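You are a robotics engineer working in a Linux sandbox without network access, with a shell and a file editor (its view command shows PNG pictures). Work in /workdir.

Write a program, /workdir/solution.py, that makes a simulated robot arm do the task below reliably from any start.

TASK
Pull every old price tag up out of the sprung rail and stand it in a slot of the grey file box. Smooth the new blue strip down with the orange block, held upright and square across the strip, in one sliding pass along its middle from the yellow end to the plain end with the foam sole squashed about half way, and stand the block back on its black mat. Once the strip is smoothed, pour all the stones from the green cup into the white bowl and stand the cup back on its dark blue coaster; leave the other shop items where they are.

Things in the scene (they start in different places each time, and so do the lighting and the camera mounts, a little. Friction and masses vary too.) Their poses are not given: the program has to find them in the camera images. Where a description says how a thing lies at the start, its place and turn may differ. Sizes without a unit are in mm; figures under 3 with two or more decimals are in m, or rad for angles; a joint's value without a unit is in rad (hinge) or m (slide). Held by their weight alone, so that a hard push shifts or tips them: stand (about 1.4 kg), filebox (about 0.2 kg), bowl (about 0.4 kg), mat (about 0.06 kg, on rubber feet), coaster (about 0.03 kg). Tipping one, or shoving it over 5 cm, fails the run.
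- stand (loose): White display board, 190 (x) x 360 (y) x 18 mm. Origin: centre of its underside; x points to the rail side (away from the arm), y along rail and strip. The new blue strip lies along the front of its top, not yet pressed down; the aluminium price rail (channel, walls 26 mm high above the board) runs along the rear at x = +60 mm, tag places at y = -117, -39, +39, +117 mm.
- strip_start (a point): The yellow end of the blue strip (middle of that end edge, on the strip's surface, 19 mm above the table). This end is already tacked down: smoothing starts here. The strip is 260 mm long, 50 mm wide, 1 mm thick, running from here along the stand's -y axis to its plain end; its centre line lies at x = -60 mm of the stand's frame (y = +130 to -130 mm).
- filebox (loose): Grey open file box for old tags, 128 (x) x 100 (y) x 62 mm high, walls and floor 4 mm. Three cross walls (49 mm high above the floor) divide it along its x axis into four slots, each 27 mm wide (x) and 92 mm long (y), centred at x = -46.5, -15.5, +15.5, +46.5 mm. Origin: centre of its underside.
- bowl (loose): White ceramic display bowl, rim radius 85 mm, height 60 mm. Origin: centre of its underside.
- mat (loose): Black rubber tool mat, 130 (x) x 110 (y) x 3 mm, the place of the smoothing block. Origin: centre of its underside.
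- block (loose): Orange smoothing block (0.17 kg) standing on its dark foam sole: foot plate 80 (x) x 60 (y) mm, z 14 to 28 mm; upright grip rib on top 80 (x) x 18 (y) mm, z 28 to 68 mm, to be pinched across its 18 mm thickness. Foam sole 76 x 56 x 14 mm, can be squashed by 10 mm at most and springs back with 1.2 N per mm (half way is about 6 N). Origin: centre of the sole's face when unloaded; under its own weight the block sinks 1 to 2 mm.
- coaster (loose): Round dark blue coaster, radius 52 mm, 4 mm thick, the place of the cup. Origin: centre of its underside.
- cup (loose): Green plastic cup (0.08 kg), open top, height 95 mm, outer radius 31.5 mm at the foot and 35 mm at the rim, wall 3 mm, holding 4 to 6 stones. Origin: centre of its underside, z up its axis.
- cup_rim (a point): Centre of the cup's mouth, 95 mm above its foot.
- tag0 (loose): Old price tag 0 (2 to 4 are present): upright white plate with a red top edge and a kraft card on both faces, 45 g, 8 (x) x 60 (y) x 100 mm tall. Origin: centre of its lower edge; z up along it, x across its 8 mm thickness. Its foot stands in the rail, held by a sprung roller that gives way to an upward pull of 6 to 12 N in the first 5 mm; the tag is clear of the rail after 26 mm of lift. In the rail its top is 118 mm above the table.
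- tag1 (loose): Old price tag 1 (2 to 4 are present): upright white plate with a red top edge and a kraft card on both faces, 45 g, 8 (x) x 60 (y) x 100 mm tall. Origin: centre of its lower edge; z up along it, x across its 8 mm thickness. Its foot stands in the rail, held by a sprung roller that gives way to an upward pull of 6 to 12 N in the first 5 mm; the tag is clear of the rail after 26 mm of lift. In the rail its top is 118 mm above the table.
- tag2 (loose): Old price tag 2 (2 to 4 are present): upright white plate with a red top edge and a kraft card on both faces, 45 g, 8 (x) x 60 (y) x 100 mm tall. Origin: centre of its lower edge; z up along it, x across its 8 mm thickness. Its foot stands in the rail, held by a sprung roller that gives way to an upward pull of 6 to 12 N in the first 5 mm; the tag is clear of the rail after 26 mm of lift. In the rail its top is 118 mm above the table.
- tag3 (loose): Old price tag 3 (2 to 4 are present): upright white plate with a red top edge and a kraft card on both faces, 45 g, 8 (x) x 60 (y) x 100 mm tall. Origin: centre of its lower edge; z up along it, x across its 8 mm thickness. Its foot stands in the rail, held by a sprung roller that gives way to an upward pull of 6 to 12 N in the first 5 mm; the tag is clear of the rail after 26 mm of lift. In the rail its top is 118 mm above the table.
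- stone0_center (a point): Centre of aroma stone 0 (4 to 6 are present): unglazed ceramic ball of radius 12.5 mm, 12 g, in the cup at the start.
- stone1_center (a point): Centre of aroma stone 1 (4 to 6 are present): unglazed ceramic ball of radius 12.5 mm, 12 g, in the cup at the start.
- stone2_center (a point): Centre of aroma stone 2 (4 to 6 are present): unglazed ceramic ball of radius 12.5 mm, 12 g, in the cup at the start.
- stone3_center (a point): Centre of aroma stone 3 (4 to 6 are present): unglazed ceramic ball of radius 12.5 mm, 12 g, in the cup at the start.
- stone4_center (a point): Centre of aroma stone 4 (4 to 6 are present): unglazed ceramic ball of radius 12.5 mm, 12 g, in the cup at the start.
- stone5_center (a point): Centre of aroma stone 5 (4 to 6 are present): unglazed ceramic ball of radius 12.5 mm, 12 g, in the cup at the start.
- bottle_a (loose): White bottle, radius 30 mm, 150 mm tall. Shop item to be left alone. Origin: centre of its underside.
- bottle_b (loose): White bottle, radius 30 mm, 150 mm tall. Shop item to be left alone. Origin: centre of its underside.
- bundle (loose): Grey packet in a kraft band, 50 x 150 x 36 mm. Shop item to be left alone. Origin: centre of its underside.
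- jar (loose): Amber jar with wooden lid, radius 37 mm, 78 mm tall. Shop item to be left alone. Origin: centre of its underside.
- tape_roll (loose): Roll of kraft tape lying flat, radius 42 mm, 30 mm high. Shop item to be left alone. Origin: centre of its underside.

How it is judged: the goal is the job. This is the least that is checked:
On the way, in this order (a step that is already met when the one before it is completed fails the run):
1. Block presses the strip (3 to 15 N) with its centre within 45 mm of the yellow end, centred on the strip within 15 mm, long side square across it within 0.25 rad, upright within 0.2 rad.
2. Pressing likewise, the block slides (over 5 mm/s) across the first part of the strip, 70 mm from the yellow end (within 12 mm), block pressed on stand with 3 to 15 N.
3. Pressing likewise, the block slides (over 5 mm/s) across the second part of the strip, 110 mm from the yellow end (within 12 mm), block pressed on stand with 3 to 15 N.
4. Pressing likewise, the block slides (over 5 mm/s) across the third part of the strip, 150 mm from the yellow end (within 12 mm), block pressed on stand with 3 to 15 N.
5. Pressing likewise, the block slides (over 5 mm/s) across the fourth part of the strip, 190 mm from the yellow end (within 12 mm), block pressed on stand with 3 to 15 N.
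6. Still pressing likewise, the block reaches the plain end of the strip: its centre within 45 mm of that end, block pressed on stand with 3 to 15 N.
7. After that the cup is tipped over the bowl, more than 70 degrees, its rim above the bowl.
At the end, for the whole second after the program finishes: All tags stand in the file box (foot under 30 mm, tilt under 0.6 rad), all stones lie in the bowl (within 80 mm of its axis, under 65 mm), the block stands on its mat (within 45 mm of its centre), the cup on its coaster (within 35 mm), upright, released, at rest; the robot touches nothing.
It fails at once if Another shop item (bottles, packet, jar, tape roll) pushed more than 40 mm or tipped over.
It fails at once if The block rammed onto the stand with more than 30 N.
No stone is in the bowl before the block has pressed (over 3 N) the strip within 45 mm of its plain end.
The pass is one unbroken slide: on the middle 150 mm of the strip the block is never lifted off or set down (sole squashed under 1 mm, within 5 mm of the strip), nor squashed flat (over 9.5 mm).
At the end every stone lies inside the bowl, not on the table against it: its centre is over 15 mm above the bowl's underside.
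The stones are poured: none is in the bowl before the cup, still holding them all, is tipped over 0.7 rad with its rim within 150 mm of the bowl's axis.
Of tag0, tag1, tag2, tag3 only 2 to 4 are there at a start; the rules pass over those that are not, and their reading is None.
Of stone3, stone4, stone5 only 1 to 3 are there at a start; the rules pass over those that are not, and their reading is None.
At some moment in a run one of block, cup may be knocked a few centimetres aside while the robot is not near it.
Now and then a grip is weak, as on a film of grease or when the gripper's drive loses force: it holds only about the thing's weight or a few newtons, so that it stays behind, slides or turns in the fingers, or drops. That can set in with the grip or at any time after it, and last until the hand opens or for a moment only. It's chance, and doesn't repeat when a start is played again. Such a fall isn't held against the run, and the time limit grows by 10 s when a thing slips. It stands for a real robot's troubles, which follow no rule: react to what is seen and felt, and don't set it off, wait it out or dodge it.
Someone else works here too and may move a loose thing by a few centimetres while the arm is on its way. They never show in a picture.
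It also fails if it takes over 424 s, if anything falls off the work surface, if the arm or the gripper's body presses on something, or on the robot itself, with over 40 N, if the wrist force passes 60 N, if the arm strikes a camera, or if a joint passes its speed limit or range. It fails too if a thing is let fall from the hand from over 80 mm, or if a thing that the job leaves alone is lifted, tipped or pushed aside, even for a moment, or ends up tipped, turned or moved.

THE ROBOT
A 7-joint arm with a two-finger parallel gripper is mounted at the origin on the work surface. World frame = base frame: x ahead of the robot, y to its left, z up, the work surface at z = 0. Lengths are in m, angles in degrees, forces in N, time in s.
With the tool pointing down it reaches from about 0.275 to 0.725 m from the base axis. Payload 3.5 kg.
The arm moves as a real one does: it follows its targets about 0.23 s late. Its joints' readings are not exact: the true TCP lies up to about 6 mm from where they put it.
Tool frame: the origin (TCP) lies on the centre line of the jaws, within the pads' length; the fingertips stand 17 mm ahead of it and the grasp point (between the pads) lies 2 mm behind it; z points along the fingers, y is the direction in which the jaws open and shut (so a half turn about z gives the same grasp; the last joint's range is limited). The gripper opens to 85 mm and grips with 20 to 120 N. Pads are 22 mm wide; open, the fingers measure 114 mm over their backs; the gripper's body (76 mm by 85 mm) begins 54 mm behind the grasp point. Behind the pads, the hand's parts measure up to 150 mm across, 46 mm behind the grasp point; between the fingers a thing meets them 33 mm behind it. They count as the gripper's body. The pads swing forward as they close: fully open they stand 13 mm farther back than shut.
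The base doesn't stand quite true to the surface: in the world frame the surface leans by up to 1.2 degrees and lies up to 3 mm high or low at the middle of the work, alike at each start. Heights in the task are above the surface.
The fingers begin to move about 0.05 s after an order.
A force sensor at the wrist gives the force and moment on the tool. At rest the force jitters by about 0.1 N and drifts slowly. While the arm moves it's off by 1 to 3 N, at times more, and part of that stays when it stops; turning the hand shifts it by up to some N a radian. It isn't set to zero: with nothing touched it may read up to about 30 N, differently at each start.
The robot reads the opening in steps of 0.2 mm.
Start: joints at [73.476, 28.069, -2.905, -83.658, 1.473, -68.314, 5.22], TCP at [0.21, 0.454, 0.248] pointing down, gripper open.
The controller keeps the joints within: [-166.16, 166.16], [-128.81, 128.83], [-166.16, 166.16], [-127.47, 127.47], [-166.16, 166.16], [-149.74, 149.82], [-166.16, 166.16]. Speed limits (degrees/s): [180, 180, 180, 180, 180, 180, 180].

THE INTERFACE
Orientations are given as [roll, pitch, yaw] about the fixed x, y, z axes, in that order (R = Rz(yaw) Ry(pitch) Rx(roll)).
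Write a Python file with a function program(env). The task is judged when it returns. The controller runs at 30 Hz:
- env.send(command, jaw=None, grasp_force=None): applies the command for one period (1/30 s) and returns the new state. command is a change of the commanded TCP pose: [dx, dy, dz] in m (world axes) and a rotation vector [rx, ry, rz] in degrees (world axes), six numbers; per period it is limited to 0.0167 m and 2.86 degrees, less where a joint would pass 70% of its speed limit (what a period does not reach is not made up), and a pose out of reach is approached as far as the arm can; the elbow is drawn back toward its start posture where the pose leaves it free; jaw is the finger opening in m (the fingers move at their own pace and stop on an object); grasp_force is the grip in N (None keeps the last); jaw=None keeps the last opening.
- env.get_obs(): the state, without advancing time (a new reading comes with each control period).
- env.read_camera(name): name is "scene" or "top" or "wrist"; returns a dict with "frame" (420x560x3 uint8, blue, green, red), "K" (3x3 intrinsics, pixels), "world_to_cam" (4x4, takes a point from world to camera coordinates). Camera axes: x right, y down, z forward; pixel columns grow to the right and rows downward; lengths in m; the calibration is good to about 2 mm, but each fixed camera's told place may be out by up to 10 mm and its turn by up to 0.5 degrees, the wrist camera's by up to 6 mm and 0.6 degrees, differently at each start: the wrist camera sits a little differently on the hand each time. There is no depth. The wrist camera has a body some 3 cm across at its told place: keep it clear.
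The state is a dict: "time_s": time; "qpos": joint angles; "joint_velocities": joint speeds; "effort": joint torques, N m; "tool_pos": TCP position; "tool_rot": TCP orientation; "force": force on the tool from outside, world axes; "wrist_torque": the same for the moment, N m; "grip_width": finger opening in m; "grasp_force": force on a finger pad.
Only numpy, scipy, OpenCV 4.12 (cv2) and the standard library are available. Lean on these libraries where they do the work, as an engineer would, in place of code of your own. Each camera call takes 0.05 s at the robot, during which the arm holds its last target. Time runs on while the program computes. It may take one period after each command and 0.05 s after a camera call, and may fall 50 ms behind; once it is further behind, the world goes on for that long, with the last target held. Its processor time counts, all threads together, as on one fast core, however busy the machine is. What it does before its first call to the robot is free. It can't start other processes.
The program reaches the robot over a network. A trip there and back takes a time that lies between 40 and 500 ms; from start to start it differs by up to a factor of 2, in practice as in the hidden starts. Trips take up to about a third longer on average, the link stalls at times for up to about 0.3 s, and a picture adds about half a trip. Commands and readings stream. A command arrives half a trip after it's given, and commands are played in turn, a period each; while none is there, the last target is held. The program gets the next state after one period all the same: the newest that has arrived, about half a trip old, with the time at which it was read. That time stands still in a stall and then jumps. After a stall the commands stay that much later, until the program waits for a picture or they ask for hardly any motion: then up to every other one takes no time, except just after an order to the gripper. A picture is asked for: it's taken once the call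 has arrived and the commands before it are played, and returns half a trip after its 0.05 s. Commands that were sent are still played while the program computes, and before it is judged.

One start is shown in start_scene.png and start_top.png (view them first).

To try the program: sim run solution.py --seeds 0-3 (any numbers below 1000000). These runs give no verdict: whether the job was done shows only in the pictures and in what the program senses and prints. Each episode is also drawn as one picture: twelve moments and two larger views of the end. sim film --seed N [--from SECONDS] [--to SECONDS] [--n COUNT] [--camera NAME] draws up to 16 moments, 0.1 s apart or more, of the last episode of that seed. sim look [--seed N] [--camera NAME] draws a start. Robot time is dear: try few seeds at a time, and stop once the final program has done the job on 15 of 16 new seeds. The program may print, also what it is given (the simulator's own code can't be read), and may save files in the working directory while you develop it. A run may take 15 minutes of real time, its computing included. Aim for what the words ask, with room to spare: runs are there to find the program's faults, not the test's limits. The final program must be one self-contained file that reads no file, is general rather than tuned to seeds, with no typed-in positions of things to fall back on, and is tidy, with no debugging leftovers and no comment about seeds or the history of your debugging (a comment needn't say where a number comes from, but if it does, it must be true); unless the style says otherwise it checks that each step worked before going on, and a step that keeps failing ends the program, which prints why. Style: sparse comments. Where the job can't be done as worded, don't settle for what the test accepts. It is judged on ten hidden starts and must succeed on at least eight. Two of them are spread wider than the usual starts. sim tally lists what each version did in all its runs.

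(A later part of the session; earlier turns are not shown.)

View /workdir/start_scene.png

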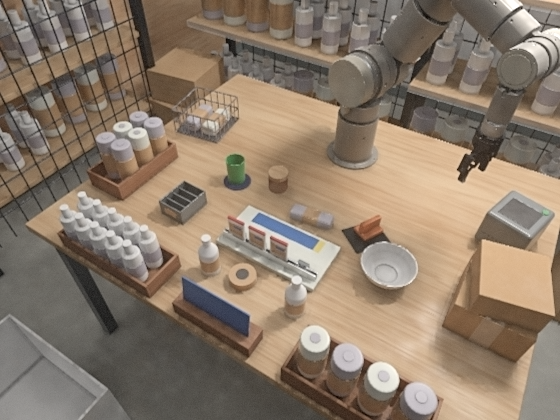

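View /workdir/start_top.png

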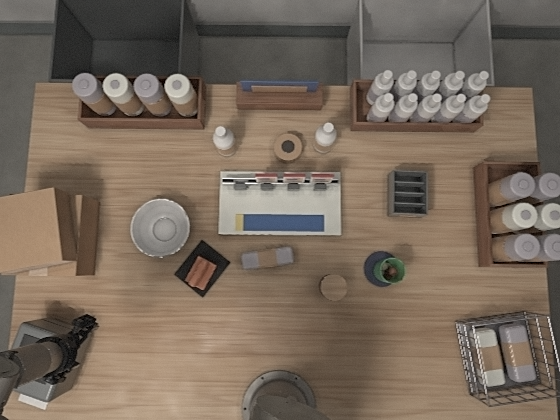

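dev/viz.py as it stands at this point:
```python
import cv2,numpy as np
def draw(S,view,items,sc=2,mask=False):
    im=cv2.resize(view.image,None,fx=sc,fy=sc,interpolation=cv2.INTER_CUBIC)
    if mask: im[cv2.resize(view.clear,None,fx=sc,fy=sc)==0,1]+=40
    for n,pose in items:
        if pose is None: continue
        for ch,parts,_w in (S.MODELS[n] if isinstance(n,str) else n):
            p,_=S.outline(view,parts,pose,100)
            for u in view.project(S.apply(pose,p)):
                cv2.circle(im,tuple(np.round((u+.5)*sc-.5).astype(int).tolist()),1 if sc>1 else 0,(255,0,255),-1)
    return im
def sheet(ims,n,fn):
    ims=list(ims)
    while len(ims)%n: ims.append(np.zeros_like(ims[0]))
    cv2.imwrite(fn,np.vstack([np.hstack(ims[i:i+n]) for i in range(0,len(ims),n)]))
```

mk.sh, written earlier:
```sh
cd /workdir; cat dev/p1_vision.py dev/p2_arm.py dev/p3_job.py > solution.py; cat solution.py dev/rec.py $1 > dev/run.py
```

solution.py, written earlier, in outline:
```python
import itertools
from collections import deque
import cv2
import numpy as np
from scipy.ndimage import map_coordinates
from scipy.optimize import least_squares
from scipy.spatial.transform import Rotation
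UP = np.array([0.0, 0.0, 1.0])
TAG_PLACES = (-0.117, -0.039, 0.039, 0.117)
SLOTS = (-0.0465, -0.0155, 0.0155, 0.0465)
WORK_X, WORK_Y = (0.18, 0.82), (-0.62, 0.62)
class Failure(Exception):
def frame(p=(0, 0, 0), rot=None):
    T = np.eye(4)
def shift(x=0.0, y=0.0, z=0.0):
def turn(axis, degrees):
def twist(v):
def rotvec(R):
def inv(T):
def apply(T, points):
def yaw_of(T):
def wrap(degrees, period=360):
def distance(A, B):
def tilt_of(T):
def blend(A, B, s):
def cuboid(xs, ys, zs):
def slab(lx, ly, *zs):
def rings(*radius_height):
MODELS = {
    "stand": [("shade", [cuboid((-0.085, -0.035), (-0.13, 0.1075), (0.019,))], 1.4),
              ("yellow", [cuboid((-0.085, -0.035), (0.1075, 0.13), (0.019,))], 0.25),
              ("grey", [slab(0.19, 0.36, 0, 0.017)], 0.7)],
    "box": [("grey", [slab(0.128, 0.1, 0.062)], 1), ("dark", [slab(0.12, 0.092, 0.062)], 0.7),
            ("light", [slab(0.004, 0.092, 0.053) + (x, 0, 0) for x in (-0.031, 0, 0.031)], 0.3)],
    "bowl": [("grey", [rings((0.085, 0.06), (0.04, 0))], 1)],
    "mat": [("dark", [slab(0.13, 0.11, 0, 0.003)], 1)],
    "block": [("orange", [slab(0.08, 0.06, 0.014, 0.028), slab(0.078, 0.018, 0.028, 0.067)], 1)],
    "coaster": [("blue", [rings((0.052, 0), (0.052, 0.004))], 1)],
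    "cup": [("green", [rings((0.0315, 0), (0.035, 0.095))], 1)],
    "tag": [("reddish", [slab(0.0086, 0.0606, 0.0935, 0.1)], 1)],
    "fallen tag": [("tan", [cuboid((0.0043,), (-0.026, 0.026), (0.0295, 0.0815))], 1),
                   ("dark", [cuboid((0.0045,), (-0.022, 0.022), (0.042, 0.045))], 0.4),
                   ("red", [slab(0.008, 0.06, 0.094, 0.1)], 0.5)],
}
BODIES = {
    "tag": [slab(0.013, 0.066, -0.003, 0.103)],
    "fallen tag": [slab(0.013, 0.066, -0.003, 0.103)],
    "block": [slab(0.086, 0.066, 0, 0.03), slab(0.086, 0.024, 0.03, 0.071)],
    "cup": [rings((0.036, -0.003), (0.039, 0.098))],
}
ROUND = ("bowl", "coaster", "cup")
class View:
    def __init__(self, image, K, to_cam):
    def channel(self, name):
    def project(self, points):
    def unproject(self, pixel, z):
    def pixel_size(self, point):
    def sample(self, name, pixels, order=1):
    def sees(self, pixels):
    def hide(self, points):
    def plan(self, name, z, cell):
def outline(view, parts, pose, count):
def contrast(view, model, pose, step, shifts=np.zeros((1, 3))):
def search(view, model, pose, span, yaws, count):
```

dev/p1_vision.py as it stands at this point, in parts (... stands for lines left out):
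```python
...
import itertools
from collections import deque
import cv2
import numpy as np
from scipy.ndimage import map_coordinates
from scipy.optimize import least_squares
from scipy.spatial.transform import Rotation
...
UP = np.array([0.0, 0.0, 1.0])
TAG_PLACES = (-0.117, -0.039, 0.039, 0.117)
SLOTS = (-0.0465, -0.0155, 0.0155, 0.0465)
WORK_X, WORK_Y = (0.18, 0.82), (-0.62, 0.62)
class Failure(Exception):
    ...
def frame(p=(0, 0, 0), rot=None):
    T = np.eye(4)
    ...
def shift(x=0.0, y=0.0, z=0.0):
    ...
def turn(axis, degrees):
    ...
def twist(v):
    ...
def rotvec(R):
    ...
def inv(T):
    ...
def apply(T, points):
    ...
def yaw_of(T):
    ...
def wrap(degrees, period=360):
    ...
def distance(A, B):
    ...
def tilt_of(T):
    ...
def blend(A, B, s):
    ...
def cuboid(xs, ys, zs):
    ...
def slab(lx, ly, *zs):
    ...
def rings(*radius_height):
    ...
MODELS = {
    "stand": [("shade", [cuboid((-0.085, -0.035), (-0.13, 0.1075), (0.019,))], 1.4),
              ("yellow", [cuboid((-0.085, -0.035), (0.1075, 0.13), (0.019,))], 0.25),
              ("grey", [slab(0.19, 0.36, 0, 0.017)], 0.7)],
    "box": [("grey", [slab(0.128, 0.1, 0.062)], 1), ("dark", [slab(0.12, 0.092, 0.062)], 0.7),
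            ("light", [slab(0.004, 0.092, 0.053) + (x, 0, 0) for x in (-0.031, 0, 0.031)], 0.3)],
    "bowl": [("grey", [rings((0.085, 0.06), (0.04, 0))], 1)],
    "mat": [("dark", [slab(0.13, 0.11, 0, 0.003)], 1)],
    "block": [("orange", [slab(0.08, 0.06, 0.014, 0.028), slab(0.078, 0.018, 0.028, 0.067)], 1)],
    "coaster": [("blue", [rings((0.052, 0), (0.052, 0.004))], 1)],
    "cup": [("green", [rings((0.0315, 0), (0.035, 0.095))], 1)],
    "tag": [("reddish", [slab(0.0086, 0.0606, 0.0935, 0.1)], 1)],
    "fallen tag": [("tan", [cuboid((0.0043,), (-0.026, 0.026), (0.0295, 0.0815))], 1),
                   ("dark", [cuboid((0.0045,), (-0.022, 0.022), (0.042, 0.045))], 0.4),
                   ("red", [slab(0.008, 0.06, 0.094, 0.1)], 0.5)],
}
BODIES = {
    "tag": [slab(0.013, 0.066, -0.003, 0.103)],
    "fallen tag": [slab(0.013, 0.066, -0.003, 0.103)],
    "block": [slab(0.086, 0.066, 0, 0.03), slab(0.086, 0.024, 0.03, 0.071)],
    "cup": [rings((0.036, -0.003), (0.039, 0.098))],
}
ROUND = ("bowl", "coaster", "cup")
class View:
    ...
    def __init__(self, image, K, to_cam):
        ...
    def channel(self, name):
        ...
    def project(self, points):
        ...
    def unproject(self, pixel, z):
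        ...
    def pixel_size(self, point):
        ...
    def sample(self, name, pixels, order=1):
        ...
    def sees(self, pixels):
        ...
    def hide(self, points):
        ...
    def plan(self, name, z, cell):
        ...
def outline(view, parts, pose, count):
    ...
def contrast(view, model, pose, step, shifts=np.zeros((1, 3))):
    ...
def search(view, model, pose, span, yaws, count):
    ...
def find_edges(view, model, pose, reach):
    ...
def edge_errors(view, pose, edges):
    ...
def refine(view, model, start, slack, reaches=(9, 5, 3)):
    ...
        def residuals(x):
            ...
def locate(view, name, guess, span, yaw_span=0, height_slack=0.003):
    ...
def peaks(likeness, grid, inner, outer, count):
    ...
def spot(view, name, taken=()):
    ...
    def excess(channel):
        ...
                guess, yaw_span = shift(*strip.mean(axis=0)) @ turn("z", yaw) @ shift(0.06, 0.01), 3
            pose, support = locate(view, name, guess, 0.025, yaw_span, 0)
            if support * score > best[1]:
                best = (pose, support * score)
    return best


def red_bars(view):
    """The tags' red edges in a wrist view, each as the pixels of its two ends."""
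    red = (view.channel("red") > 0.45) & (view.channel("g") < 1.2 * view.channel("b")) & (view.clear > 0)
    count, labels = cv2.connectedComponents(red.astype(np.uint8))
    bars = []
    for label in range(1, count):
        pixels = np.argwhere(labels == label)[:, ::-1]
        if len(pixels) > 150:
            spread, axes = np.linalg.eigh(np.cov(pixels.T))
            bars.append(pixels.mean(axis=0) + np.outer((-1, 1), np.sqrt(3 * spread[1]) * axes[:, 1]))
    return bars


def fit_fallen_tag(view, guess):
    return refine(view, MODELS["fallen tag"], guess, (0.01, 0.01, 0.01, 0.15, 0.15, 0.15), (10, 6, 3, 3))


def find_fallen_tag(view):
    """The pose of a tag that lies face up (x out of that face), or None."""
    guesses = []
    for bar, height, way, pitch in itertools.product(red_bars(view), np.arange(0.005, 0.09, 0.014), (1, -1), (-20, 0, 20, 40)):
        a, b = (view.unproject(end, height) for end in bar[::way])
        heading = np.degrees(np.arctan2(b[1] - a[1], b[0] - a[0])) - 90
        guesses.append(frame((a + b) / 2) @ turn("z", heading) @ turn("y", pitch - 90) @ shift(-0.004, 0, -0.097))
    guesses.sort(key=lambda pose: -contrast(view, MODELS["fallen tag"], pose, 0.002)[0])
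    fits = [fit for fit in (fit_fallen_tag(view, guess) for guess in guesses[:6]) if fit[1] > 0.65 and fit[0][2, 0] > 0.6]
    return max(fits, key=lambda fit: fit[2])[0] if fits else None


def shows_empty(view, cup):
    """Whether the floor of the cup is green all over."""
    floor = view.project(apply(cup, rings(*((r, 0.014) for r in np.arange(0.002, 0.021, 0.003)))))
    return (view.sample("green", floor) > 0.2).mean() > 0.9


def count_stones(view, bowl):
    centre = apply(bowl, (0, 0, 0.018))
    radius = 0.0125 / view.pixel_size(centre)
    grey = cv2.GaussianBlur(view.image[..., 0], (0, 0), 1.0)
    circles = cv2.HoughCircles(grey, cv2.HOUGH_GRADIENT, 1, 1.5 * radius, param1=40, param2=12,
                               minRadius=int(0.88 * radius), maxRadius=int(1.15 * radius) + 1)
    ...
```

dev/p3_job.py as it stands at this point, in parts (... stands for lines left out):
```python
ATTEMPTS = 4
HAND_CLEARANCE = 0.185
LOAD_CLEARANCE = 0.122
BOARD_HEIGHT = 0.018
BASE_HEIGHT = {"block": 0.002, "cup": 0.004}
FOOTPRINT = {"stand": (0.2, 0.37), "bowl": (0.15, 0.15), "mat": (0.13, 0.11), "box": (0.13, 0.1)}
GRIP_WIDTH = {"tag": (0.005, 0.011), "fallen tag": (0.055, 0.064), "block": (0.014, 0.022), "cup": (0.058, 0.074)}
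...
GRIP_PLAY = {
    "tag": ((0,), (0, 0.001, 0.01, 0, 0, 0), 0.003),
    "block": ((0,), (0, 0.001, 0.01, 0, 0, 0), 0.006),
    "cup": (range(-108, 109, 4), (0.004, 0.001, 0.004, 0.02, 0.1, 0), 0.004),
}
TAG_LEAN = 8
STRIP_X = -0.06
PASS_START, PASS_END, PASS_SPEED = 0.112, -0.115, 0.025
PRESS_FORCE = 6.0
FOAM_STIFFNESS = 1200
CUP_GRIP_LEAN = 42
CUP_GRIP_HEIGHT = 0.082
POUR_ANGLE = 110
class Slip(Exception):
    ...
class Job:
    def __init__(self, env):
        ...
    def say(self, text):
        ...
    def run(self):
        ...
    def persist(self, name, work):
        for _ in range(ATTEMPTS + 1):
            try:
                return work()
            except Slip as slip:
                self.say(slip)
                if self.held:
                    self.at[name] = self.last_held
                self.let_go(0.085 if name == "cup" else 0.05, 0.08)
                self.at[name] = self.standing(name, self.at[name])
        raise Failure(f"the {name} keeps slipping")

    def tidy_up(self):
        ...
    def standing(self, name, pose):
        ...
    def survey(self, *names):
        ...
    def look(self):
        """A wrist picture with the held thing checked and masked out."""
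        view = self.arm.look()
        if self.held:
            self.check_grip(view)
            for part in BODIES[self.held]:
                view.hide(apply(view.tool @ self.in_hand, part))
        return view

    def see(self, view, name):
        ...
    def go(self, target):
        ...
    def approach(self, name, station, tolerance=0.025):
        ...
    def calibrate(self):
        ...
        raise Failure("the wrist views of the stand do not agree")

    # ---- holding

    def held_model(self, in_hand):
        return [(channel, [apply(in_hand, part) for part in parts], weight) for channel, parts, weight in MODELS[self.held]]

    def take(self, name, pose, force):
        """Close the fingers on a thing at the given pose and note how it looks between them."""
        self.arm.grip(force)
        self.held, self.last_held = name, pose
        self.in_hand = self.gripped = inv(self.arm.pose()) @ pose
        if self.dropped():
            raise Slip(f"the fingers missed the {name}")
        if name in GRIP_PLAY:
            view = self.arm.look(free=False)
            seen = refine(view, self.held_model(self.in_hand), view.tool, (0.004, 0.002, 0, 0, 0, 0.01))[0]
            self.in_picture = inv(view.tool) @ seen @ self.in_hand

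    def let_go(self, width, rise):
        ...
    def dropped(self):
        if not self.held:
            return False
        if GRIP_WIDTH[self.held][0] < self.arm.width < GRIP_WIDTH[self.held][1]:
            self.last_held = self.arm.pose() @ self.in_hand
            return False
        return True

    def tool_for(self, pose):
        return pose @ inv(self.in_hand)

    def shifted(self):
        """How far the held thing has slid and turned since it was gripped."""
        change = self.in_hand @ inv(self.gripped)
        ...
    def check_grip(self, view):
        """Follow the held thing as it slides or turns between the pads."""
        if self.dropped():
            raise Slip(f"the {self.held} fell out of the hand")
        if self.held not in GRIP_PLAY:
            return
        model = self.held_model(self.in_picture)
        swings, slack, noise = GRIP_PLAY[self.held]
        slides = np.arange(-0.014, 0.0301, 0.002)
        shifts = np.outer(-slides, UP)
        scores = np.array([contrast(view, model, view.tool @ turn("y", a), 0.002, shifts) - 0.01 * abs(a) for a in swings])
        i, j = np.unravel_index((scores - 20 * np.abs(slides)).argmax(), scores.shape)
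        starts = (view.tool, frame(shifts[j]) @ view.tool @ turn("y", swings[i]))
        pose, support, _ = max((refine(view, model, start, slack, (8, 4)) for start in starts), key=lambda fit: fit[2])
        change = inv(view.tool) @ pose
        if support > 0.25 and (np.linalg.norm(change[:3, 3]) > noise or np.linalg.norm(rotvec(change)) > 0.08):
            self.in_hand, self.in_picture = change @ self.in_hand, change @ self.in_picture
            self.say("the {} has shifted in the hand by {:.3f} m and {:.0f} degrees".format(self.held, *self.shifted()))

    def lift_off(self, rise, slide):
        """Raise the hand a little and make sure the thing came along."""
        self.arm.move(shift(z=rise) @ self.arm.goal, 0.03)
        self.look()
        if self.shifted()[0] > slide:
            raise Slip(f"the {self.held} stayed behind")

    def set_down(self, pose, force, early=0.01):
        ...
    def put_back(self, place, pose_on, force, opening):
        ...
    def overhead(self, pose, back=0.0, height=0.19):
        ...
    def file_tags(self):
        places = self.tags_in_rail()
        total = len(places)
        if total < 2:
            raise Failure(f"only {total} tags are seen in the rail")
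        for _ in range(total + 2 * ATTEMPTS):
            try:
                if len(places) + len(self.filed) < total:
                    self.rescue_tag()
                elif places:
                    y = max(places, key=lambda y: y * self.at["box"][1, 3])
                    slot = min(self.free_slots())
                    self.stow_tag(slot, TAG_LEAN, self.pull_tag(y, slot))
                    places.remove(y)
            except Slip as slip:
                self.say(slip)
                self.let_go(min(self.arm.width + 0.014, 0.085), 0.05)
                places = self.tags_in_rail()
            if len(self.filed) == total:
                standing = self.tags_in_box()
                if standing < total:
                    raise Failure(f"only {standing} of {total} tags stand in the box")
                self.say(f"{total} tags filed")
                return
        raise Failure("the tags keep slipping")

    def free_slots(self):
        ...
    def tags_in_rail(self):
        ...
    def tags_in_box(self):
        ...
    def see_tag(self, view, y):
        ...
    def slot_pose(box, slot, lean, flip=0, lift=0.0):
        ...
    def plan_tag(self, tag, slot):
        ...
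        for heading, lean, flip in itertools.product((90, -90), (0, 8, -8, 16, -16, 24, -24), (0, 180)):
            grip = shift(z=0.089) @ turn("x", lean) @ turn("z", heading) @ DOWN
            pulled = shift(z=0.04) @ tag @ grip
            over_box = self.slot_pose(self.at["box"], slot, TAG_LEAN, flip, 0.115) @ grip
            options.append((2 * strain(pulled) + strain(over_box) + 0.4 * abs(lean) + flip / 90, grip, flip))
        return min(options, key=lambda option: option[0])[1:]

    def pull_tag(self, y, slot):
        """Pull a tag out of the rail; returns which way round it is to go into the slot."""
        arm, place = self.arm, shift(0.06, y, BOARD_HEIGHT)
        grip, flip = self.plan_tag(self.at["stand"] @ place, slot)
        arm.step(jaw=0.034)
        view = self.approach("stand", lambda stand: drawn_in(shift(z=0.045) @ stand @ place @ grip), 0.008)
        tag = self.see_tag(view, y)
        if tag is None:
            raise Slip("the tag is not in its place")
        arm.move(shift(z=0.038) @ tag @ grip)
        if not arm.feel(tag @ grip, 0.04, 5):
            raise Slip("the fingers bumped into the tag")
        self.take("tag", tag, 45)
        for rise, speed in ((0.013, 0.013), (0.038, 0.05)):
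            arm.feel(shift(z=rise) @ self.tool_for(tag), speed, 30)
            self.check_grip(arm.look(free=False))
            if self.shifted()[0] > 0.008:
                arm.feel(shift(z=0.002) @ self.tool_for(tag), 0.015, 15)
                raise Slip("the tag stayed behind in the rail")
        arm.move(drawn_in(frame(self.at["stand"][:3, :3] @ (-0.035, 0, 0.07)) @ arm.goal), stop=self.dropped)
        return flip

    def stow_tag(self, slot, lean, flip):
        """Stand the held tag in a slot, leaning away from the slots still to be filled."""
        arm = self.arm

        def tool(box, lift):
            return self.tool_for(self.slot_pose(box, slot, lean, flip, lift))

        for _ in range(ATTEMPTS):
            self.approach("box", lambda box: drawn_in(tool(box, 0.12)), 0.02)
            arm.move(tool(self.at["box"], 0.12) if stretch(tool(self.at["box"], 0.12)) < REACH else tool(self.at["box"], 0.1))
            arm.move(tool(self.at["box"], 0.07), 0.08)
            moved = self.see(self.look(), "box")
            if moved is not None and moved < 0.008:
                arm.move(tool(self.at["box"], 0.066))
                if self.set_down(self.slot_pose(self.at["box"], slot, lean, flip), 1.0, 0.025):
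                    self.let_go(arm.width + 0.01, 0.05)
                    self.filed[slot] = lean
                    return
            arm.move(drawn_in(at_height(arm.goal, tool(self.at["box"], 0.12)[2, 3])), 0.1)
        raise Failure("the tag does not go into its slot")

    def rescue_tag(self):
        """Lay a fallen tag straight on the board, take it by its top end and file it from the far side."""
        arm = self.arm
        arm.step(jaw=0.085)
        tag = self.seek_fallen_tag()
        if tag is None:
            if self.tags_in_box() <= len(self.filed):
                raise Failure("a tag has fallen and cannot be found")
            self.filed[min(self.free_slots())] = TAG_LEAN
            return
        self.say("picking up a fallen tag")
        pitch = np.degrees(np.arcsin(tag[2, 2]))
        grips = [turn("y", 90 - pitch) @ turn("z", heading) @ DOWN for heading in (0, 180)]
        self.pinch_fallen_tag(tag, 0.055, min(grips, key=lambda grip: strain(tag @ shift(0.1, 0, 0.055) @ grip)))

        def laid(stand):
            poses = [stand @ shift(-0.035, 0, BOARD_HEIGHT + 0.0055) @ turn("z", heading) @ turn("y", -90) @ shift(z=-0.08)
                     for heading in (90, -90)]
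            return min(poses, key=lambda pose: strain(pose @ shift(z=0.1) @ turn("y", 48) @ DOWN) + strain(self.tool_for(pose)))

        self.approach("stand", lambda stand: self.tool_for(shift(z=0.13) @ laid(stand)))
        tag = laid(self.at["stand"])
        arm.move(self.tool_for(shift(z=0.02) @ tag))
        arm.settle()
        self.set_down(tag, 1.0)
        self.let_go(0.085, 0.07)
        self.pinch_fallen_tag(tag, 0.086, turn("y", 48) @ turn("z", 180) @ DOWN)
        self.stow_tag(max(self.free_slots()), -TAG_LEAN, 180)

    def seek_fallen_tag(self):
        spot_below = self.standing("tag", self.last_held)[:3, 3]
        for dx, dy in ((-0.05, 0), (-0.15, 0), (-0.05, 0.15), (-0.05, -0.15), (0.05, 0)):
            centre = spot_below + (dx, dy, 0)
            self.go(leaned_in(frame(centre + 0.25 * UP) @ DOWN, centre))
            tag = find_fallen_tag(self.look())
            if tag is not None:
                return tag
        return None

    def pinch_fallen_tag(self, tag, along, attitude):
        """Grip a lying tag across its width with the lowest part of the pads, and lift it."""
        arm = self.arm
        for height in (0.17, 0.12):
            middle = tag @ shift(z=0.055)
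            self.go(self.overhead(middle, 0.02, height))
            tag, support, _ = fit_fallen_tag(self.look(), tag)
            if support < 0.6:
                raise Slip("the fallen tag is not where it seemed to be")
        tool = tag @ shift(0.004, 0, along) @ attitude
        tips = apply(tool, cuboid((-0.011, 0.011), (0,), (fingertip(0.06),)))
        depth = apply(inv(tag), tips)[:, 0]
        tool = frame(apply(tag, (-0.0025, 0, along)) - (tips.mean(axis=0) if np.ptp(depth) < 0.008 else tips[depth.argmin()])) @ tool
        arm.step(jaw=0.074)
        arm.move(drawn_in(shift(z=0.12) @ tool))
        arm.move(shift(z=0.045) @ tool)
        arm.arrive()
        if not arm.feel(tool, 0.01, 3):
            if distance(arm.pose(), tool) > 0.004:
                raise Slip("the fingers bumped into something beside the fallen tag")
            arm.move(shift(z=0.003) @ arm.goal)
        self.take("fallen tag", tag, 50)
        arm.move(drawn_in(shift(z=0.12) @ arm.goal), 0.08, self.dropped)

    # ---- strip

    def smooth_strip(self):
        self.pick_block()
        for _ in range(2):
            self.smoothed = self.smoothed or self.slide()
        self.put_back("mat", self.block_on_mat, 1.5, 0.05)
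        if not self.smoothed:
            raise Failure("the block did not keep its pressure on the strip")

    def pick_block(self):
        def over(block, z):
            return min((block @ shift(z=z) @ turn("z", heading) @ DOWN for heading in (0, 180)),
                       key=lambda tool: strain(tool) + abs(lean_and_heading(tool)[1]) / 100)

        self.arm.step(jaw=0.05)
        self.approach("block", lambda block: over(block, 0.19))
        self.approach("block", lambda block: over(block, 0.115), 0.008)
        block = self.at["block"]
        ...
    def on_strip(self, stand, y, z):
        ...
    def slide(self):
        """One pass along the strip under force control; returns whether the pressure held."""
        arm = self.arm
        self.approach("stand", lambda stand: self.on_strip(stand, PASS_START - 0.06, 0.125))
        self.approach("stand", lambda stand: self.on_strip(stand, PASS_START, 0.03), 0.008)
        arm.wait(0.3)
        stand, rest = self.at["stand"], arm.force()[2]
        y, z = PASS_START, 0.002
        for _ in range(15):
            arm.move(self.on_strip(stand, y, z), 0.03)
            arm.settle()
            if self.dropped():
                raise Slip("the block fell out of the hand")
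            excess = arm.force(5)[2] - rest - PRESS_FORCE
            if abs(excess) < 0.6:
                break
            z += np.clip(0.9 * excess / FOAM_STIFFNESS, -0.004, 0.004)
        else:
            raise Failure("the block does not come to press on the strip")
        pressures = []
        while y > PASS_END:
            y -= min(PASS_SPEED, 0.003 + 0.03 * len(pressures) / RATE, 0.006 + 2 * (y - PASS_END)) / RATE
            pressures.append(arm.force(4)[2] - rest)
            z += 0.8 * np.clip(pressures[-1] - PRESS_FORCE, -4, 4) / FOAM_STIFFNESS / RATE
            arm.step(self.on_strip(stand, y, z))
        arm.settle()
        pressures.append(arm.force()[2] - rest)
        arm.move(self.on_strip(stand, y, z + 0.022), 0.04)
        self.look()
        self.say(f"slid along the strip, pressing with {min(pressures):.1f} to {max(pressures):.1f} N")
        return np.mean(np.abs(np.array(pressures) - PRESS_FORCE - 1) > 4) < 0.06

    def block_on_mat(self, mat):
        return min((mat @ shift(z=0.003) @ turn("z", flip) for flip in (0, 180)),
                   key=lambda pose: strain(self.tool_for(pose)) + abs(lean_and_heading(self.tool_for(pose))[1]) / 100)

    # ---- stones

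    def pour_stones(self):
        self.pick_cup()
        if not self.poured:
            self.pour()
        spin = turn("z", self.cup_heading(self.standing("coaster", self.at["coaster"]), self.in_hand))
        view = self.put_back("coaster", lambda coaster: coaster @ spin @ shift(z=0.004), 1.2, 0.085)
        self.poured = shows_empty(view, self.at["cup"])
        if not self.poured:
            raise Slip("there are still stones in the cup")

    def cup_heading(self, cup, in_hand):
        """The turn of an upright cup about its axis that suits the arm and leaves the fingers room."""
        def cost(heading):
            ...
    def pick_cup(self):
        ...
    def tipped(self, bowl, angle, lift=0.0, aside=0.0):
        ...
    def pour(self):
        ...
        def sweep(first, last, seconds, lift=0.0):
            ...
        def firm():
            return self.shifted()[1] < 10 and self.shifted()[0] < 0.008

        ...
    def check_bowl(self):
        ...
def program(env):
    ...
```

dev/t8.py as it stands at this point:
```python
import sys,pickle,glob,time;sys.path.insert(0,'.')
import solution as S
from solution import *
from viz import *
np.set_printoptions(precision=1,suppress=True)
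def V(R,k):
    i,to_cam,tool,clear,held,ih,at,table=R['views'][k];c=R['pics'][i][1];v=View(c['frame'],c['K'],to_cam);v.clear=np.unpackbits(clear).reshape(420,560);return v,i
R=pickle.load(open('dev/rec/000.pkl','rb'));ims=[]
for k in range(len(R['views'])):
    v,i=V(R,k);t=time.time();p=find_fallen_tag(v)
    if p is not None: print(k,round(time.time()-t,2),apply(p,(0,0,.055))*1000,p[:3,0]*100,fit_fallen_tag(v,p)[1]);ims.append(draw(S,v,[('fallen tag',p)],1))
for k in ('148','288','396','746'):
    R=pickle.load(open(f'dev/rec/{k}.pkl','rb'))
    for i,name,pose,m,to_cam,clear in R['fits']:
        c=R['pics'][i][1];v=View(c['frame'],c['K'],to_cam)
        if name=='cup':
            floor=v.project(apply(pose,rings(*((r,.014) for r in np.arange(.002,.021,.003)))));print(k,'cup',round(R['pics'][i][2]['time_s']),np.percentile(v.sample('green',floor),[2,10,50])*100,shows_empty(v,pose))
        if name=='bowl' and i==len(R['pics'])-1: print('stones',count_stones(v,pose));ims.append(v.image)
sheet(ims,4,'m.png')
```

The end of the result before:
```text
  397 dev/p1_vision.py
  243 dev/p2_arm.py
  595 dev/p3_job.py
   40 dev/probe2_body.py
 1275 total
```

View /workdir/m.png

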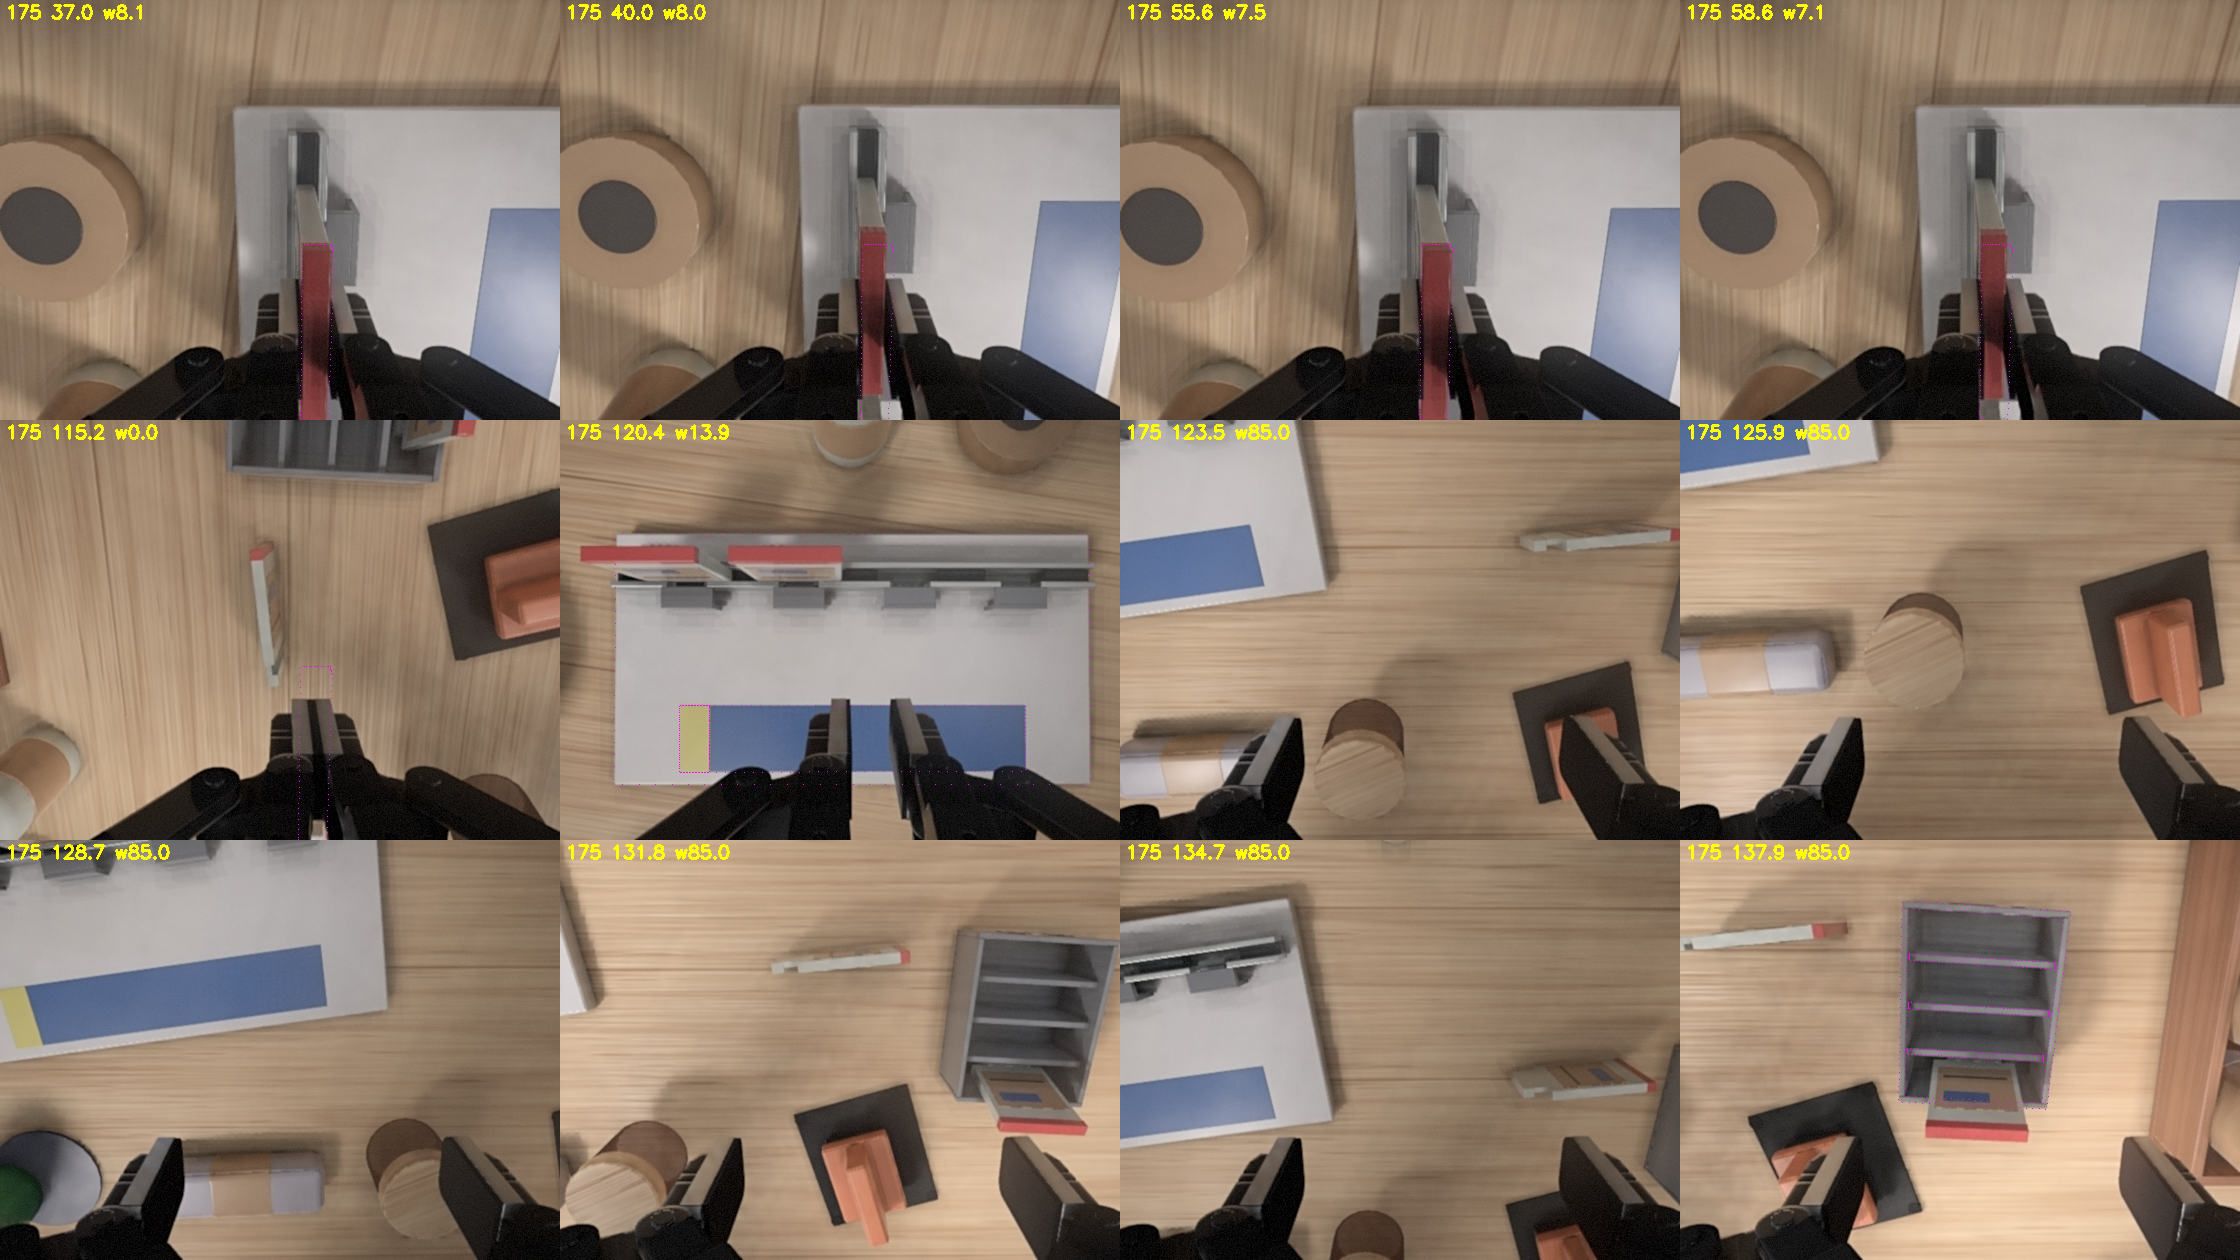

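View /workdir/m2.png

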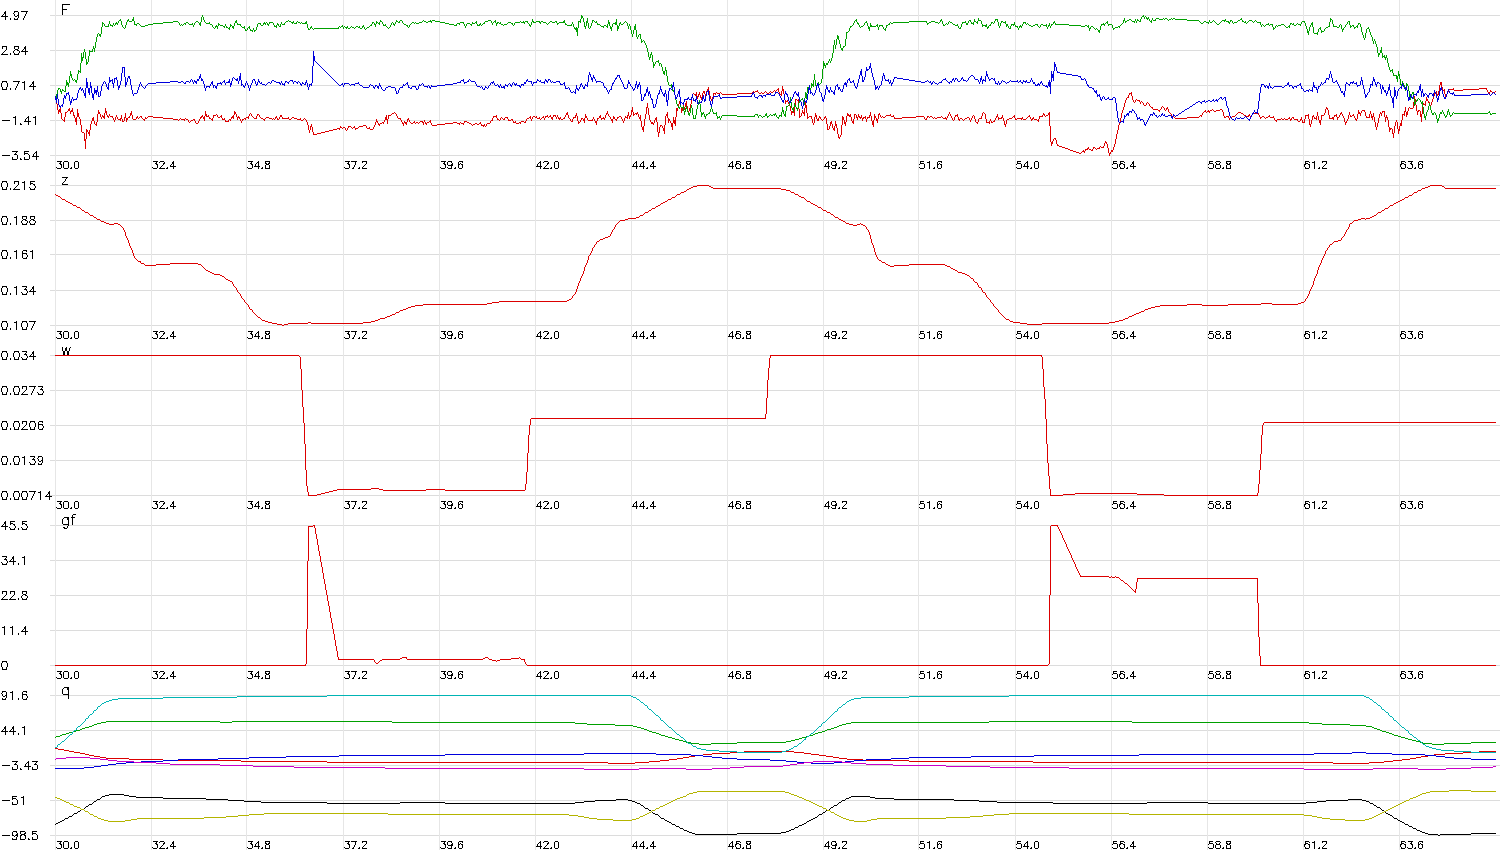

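```bash
cd /workdir; python3 - <<'E'
s=open('dev/p1_vision.py').read()
s=s.replace("def red_bars(view):","def red_bars(view, least_area=150):").replace("if len(pixels) > 150:","if len(pixels) > least_area:")
a=s.index('def find_fallen_tag');b=s.index('def shows_empty')
s=s[:a]+'''def find_fallen_tag(view):
    """The pose of a tag that lies flat or on its side edge (x out of the visible face), or None."""
    caps = []
    for bar in red_bars(view, 50):
        for height, way, pitch in itertools.product(np.arange(0.005, 0.09, 0.014), (1, -1), (-20, 0, 20, 40)):
            a, b = (view.unproject(end, height) for end in bar[::way])
            heading = np.degrees(np.arctan2(b[1] - a[1], b[0] - a[0])) - 90
            caps.append(frame((a + b) / 2) @ turn("z", heading) @ turn("y", pitch - 90))
        for height, heading, roll in itertools.product((0.025, 0.037, 0.05), range(0, 360, 6), (90, -90)):
            caps.append(frame(view.unproject(bar.mean(axis=0), height)) @ turn("z", heading) @ turn("x", roll))
    eye = inv(view.to_cam)[:3, 3]
    guesses = [cap @ shift(-0.003, 0, -0.097) for cap in caps if cap[:3, 0] @ (eye - cap[:3, 3]) > 0.06]
    guesses.sort(key=lambda pose: -contrast(view, MODELS["fallen tag"], pose, 0.002)[0])
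    fits = [fit_fallen_tag(view, guess) for guess in guesses[:8]]
    fits = [fit for fit in fits if fit[1] > 0.65 and abs(fit[0][2, 2]) < 0.8]
    return max(fits, key=lambda fit: fit[2])[0] if fits else None


'''+s[b:]
open('dev/p1_vision.py','w').write(s)

s=open('dev/p3_job.py').read()
s=s.replace('''    def tool_for(self''','''    def weak(self):
        return self.arm.recent("grasp_force", 6).max() < 15

    def tool_for(self''')
s=s.replace('''        if self.shifted()[0] > slide:
            raise Slip(f"the {self.held} stayed behind")''','''        if self.shifted()[0] > slide or self.weak():
            self.arm.move(shift(z=min(0, self.shifted()[0] + 0.002 - rise)) @ self.arm.goal, 0.03)
            raise Slip(f"the grip on the {self.held} is weak")''')
s=s.replace('''                self.let_go(min(self.arm.width + 0.014, 0.085), 0.05)
                places = self.tags_in_rail()''','''                if self.held:
                    self.last_held = blend(self.last_held, self.arm.goal @ self.in_hand, 0.6)
                self.let_go(min(self.arm.width + 0.014, 0.085), 0.05)
                places = self.tags_in_rail()''')
a=s.index('    def pull_tag');b=s.index('    def stow_tag')
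s=s[:a]+'''    def pull_tag(self, y, slot):
        """Pull a tag out of the rail; returns which way round it is to go into the slot."""
        arm, place = self.arm, shift(0.06, y, BOARD_HEIGHT)
        grip, flip = self.plan_tag(self.at["stand"] @ place, slot)
        arm.step(jaw=0.034)
        for _ in range(ATTEMPTS):
            view = self.approach("stand", lambda stand: drawn_in(shift(z=0.045) @ stand @ place @ grip), 0.008)
            tag = self.see_tag(view, y)
            if tag is None:
                raise Slip("the tag is not in its place")
            arm.move(shift(z=0.038) @ tag @ grip)
            if not arm.feel(tag @ grip, 0.04, 5):
                raise Slip("the fingers bumped into the tag")
            self.take("tag", tag, 45)
            if self.tug(tag, 0.013, 0.013) and self.tug(tag, 0.038, 0.05):
                arm.move(drawn_in(frame(self.at["stand"][:3, :3] @ (-0.035, 0, 0.07)) @ arm.goal), stop=self.dropped)
                return flip
            self.say("the tag stayed behind in the rail")
            self.held = None
            arm.open(0.034)
        raise Slip("the tag does not come out of the rail")

    def tug(self, seat, rise, speed):
        """Pull the held tag up from its seat; if it slides through the fingers, lower it again."""
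        self.arm.feel(shift(z=rise) @ self.tool_for(seat), speed, 30)
        self.check_grip(self.arm.look(free=False))
        if self.shifted()[0] < 0.008:
            return True
        self.arm.feel(shift(z=0.002) @ self.tool_for(seat), 0.015, 15)
        return False

'''+s[b:]
s=s.replace('''            arm.move(tool(self.at["box"], 0.12) if stretch(tool(self.at["box"], 0.12)) < REACH else tool(self.at["box"], 0.1))
''','''            above = tool(self.at["box"], 0.108)
            if np.linalg.norm((above - arm.goal)[:2, 3]) > 0.004:
                arm.move(above)
''')
a=s.index('        self.say("picking up a fallen');b=s.index('    # ---- strip')
s=s[:a]+'''        self.say("picking up a fallen tag")
        on_edge = tag[2, 0] < 0.6
        tag = self.inspect_fallen_tag(tag)
        level = turn("y", 90 - np.degrees(np.arcsin(tag[2, 2])))
        if on_edge:
            level = turn("z", 90 * np.sign(tag[2, 1])) @ turn("y", 90)
        attitude = min((level @ turn("z", heading) @ DOWN for heading in (0, 180)),
                       key=lambda attitude: strain(shift(z=0.1) @ tag @ shift(z=0.055) @ attitude))
        self.pinch("tag" if on_edge else "fallen tag", tag, attitude, (0, 0, 0.055) if on_edge else (-0.0025, 0, 0.055))

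        def laid(stand):
            """Flat between the board's front edge and the rail, or on edge there and about to topple flat."""
            poses = []
            for heading in (90, -90):
                pose = turn("z", heading) @ turn("y", -90) @ shift(z=-0.08)
                if on_edge:
                    pose = shift(0.03) @ turn("y", 65) @ shift(-0.03) @ pose
                poses.append(stand @ shift(-0.035, 0, BOARD_HEIGHT + 0.005) @ pose)
            return max(poses, key=lambda pose: -self.tool_for(pose)[2, 2] - strain(self.tool_for(pose)) / 200)

        self.approach("stand", lambda stand: self.tool_for(shift(z=0.13) @ laid(stand)))
        tag = laid(self.at["stand"])
        arm.move(self.tool_for(shift(z=0.02) @ tag))
        arm.settle()
        self.set_down(tag, 1.0)
        self.let_go(0.03 if on_edge else 0.085, 0.07)
        arm.step(jaw=0.085)
        tag = self.seek_fallen_tag()
        if tag is None or tag[2, 0] < 0.95:
            raise Slip("the fallen tag does not lie flat on the board")
        self.pinch("fallen tag", self.inspect_fallen_tag(tag), turn("y", 48) @ turn("z", 180) @ DOWN, (-0.0025, 0, 0.086))
        self.stow_tag(max(self.free_slots()), -TAG_LEAN, 180)

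    def seek_fallen_tag(self):
        below = self.standing("tag", self.last_held @ shift(z=0.05))[:3, 3]
        for dx, dy in ((-0.03, 0), (0.07, 0), (-0.15, 0), (-0.03, 0.15), (-0.03, -0.15), (0.07, 0.12), (0.07, -0.12)):
            centre = below + (dx, dy, 0)
            self.go(leaned_in(frame(centre + 0.23 * UP) @ DOWN, centre))
            tag = find_fallen_tag(self.look())
            if tag is not None:
                return tag
        return None

    def inspect_fallen_tag(self, tag):
        """Measure a fallen tag from close by, with its face in view."""
        middle = apply(tag, (0, 0, 0.055))
        self.go(self.overhead(frame(middle + 0.1 * tag[:3, 0] * (1, 1, 0)), 0.02, 0.16))
        tag, support, _ = fit_fallen_tag(self.look(), tag)
        if support < 0.6:
            raise Slip("the fallen tag is not where it seemed to be")
        return tag

    def pinch(self, name, tag, attitude, point):
        """Grip a fallen tag so that the lowest part of the fingertips ends at a point in it, and lift it."""
        arm = self.arm
        width = 0.008 if name == "tag" else 0.06
        tool = tag @ attitude
        tips = apply(tool, cuboid((-0.011, 0.011), (0,), (fingertip(width),)))
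        lowest = tips.mean(axis=0) if np.ptp(tips[:, 2]) < 0.008 else tips[tips[:, 2].argmin()]
        tool = frame(apply(tag, point) - lowest) @ tool
        arm.step(jaw=0.04 if name == "tag" else 0.074)
        self.go(drawn_in(at_height(tool, max(arm.goal[2, 3], tool[2, 3] + 0.1))))
        arm.move(shift(z=0.045) @ tool)
        arm.arrive()
        if not arm.feel(tool, 0.01, 3):
            if distance(arm.pose(), tool) > 0.004:
                raise Slip("the fingers bumped into something beside the fallen tag")
            arm.move(shift(z=0.003) @ arm.goal)
        self.take(name, tag, 50, watch=False)
        arm.move(drawn_in(shift(z=0.12) @ arm.goal), 0.08, self.dropped)

'''+s[b:]
s=s.replace("def take(self, name, pose, force):","def take(self, name, pose, force, watch=True):")
s=s.replace('''        self.held, self.last_held = name, pose
''','''        self.held, self.last_held, self.in_picture = name, pose, None
''').replace("        if name in GRIP_PLAY:\n","        if watch:\n").replace("if self.held not in GRIP_PLAY:","if self.in_picture is None:")
a=s.index('        arm.wait(0.3)\n');b=s.index('    def block_on_mat')
s=s[:a]+'''        arm.wait(0.3)
        stand, rest = self.at["stand"], arm.force()[2]
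        y, z = PASS_START, self.press(PASS_START, 0.002, rest)
        speed, regrips, pressures = 0, 0, []
        while y > PASS_END:
            speed = min(PASS_SPEED, speed + 0.04 / RATE, 0.006 + 2 * (y - PASS_END))
            y -= speed / RATE
            pressures.append(arm.force(4)[2] - rest)
            z += 0.8 * np.clip(pressures[-1] - PRESS_FORCE, -4, 4) / FOAM_STIFFNESS / RATE
            arm.step(self.on_strip(stand, y, z))
            if self.dropped():
                regrips += 1
                if regrips > ATTEMPTS:
                    raise Failure("the grip on the block keeps giving way")
                self.say("the grip on the block gave way; gripping it again where it stands")
                arm.settle()
                lost = arm.width - GRIP_WIDTH["block"][0]
                arm.open(min(arm.width + 0.008, 0.085))
                arm.move(self.on_strip(stand, min(y + lost / 2, PASS_START), z + 0.002), 0.03)
                arm.grip(80)
                if self.dropped():
                    raise Slip("the block is out of the hand")
                y = min(y + lost / 2 + 0.015, PASS_START)
                speed, z = 0, self.press(y, z, rest)
                del pressures[-RATE // 2:]
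        arm.settle()
        pressures.append(arm.force()[2] - rest)
        self.smoothed = np.mean(np.abs(np.array(pressures) - PRESS_FORCE - 1) > 4) < 0.06
        self.say(f"slid along the strip, pressing with {min(pressures):.1f} to {max(pressures):.1f} N")
        arm.move(self.on_strip(stand, y, z - 0.001 + PRESS_FORCE / FOAM_STIFFNESS), 0.03)
        self.lift_off(0.018, 0.01)

    def press(self, y, z, rest):
        """Lower the block on the strip until the foam is half squashed; returns the height of the sole."""
        for _ in range(15):
            self.arm.move(self.on_strip(self.at["stand"], y, z), 0.03)
            self.arm.settle()
            if self.dropped():
                raise Slip("the block fell out of the hand")
            excess = self.arm.force(5)[2] - rest - PRESS_FORCE
            if abs(excess) < 0.6:
                return z
            z += np.clip(0.9 * excess / FOAM_STIFFNESS, -0.004, 0.004)
        raise Failure("the block does not come to press on the strip")

'''+s[b:]
s=s.replace('''            self.smoothed = self.smoothed or self.slide()''','''            if not self.smoothed:
                self.slide()''').replace("under force control; returns whether the pressure held.","under force control.")
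s=s.replace("return self.shifted()[1] < 10 and self.shifted()[0] < 0.008","return self.shifted()[1] < 10 and self.shifted()[0] < 0.008 and not self.weak()")
s=s.replace('''        self.arm.move(shift(z=rise) @ self.arm.goal, 0.03)
        self.look()
        if self.shifted()[0] > slide or self.weak():
            self.arm.move(shift(z=min(0, self.shifted()[0] + 0.002 - rise))''','''        self.gripped = self.in_hand
        self.arm.move(shift(z=rise) @ self.arm.goal, 0.03)
        self.look()
        if self.shifted()[0] > slide or self.weak():
            self.arm.move(shift(z=min(0, self.shifted()[0] + 0.002 - rise))''')
open('dev/p3_job.py','w').write(s)
E
sh dev/mk.sh dev/hook_tag.py; cat > dev/t8.py <<'E'
import sys,pickle,glob,time;sys.path.insert(0,'.')
import solution as S
from solution import *
from viz import *
np.set_printoptions(precision=1,suppress=True)
def V(R,k):
    i,to_cam,tool,clear,held,ih,at,table=R['views'][k];c=R['pics'][i][1];v=View(c['frame'],c['K'],to_cam);v.clear=np.unpackbits(clear).reshape(420,560);return v,i
ims=[]
for key in sys.argv[1:]:
  R=pickle.load(open(f'dev/rec/{key}.pkl','rb'))
  for k in range(len(R['views'])):
    v,i=V(R,k);t=time.time();p=find_fallen_tag(v)
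    if p is not None: print(key,round(R['pics'][i][2]['time_s']),round(time.time()-t,2),apply(p,(0,0,.055))*1000,p[:3,0]*100,p[:3,2]*100,fit_fallen_tag(v,p)[1]);ims.append(draw(S,v,[('fallen tag',p)],1))
sheet(ims,4,'m.png')
E
python3 dev/t8.py 175 000
```

```text
000 21 0.24 [458.7 120.5   2.8] [-26.1  -3.6  96.5] [-95.2  17.7 -25. ] 0.831858407079646
000 26 0.3 [460.3 118.8   9.4] [-29.    2.9  95.6] [-94.4  15.6 -29.1] 0.8210526315789474
000 28 0.33 [464.6 119.4  18.5] [-33.    0.9  94.4] [-93.3  15.1 -32.7] 0.8315789473684211
000 43 0.33 [545.5 125.2  20.1] [10.2 -3.8 99.4] [-97.8  17.9  10.7] 0.9513888888888888
000 47 0.32 [548.5 121.3  27.1] [ 2.6 -6.2 99.8] [-98.3  18.1   3.7] 0.8736842105263158
000 50 0.24 [547.2 121.   25.6] [ 4.8 -2.4 99.9] [-98.3  17.7   5.1] 0.8842105263157894
```

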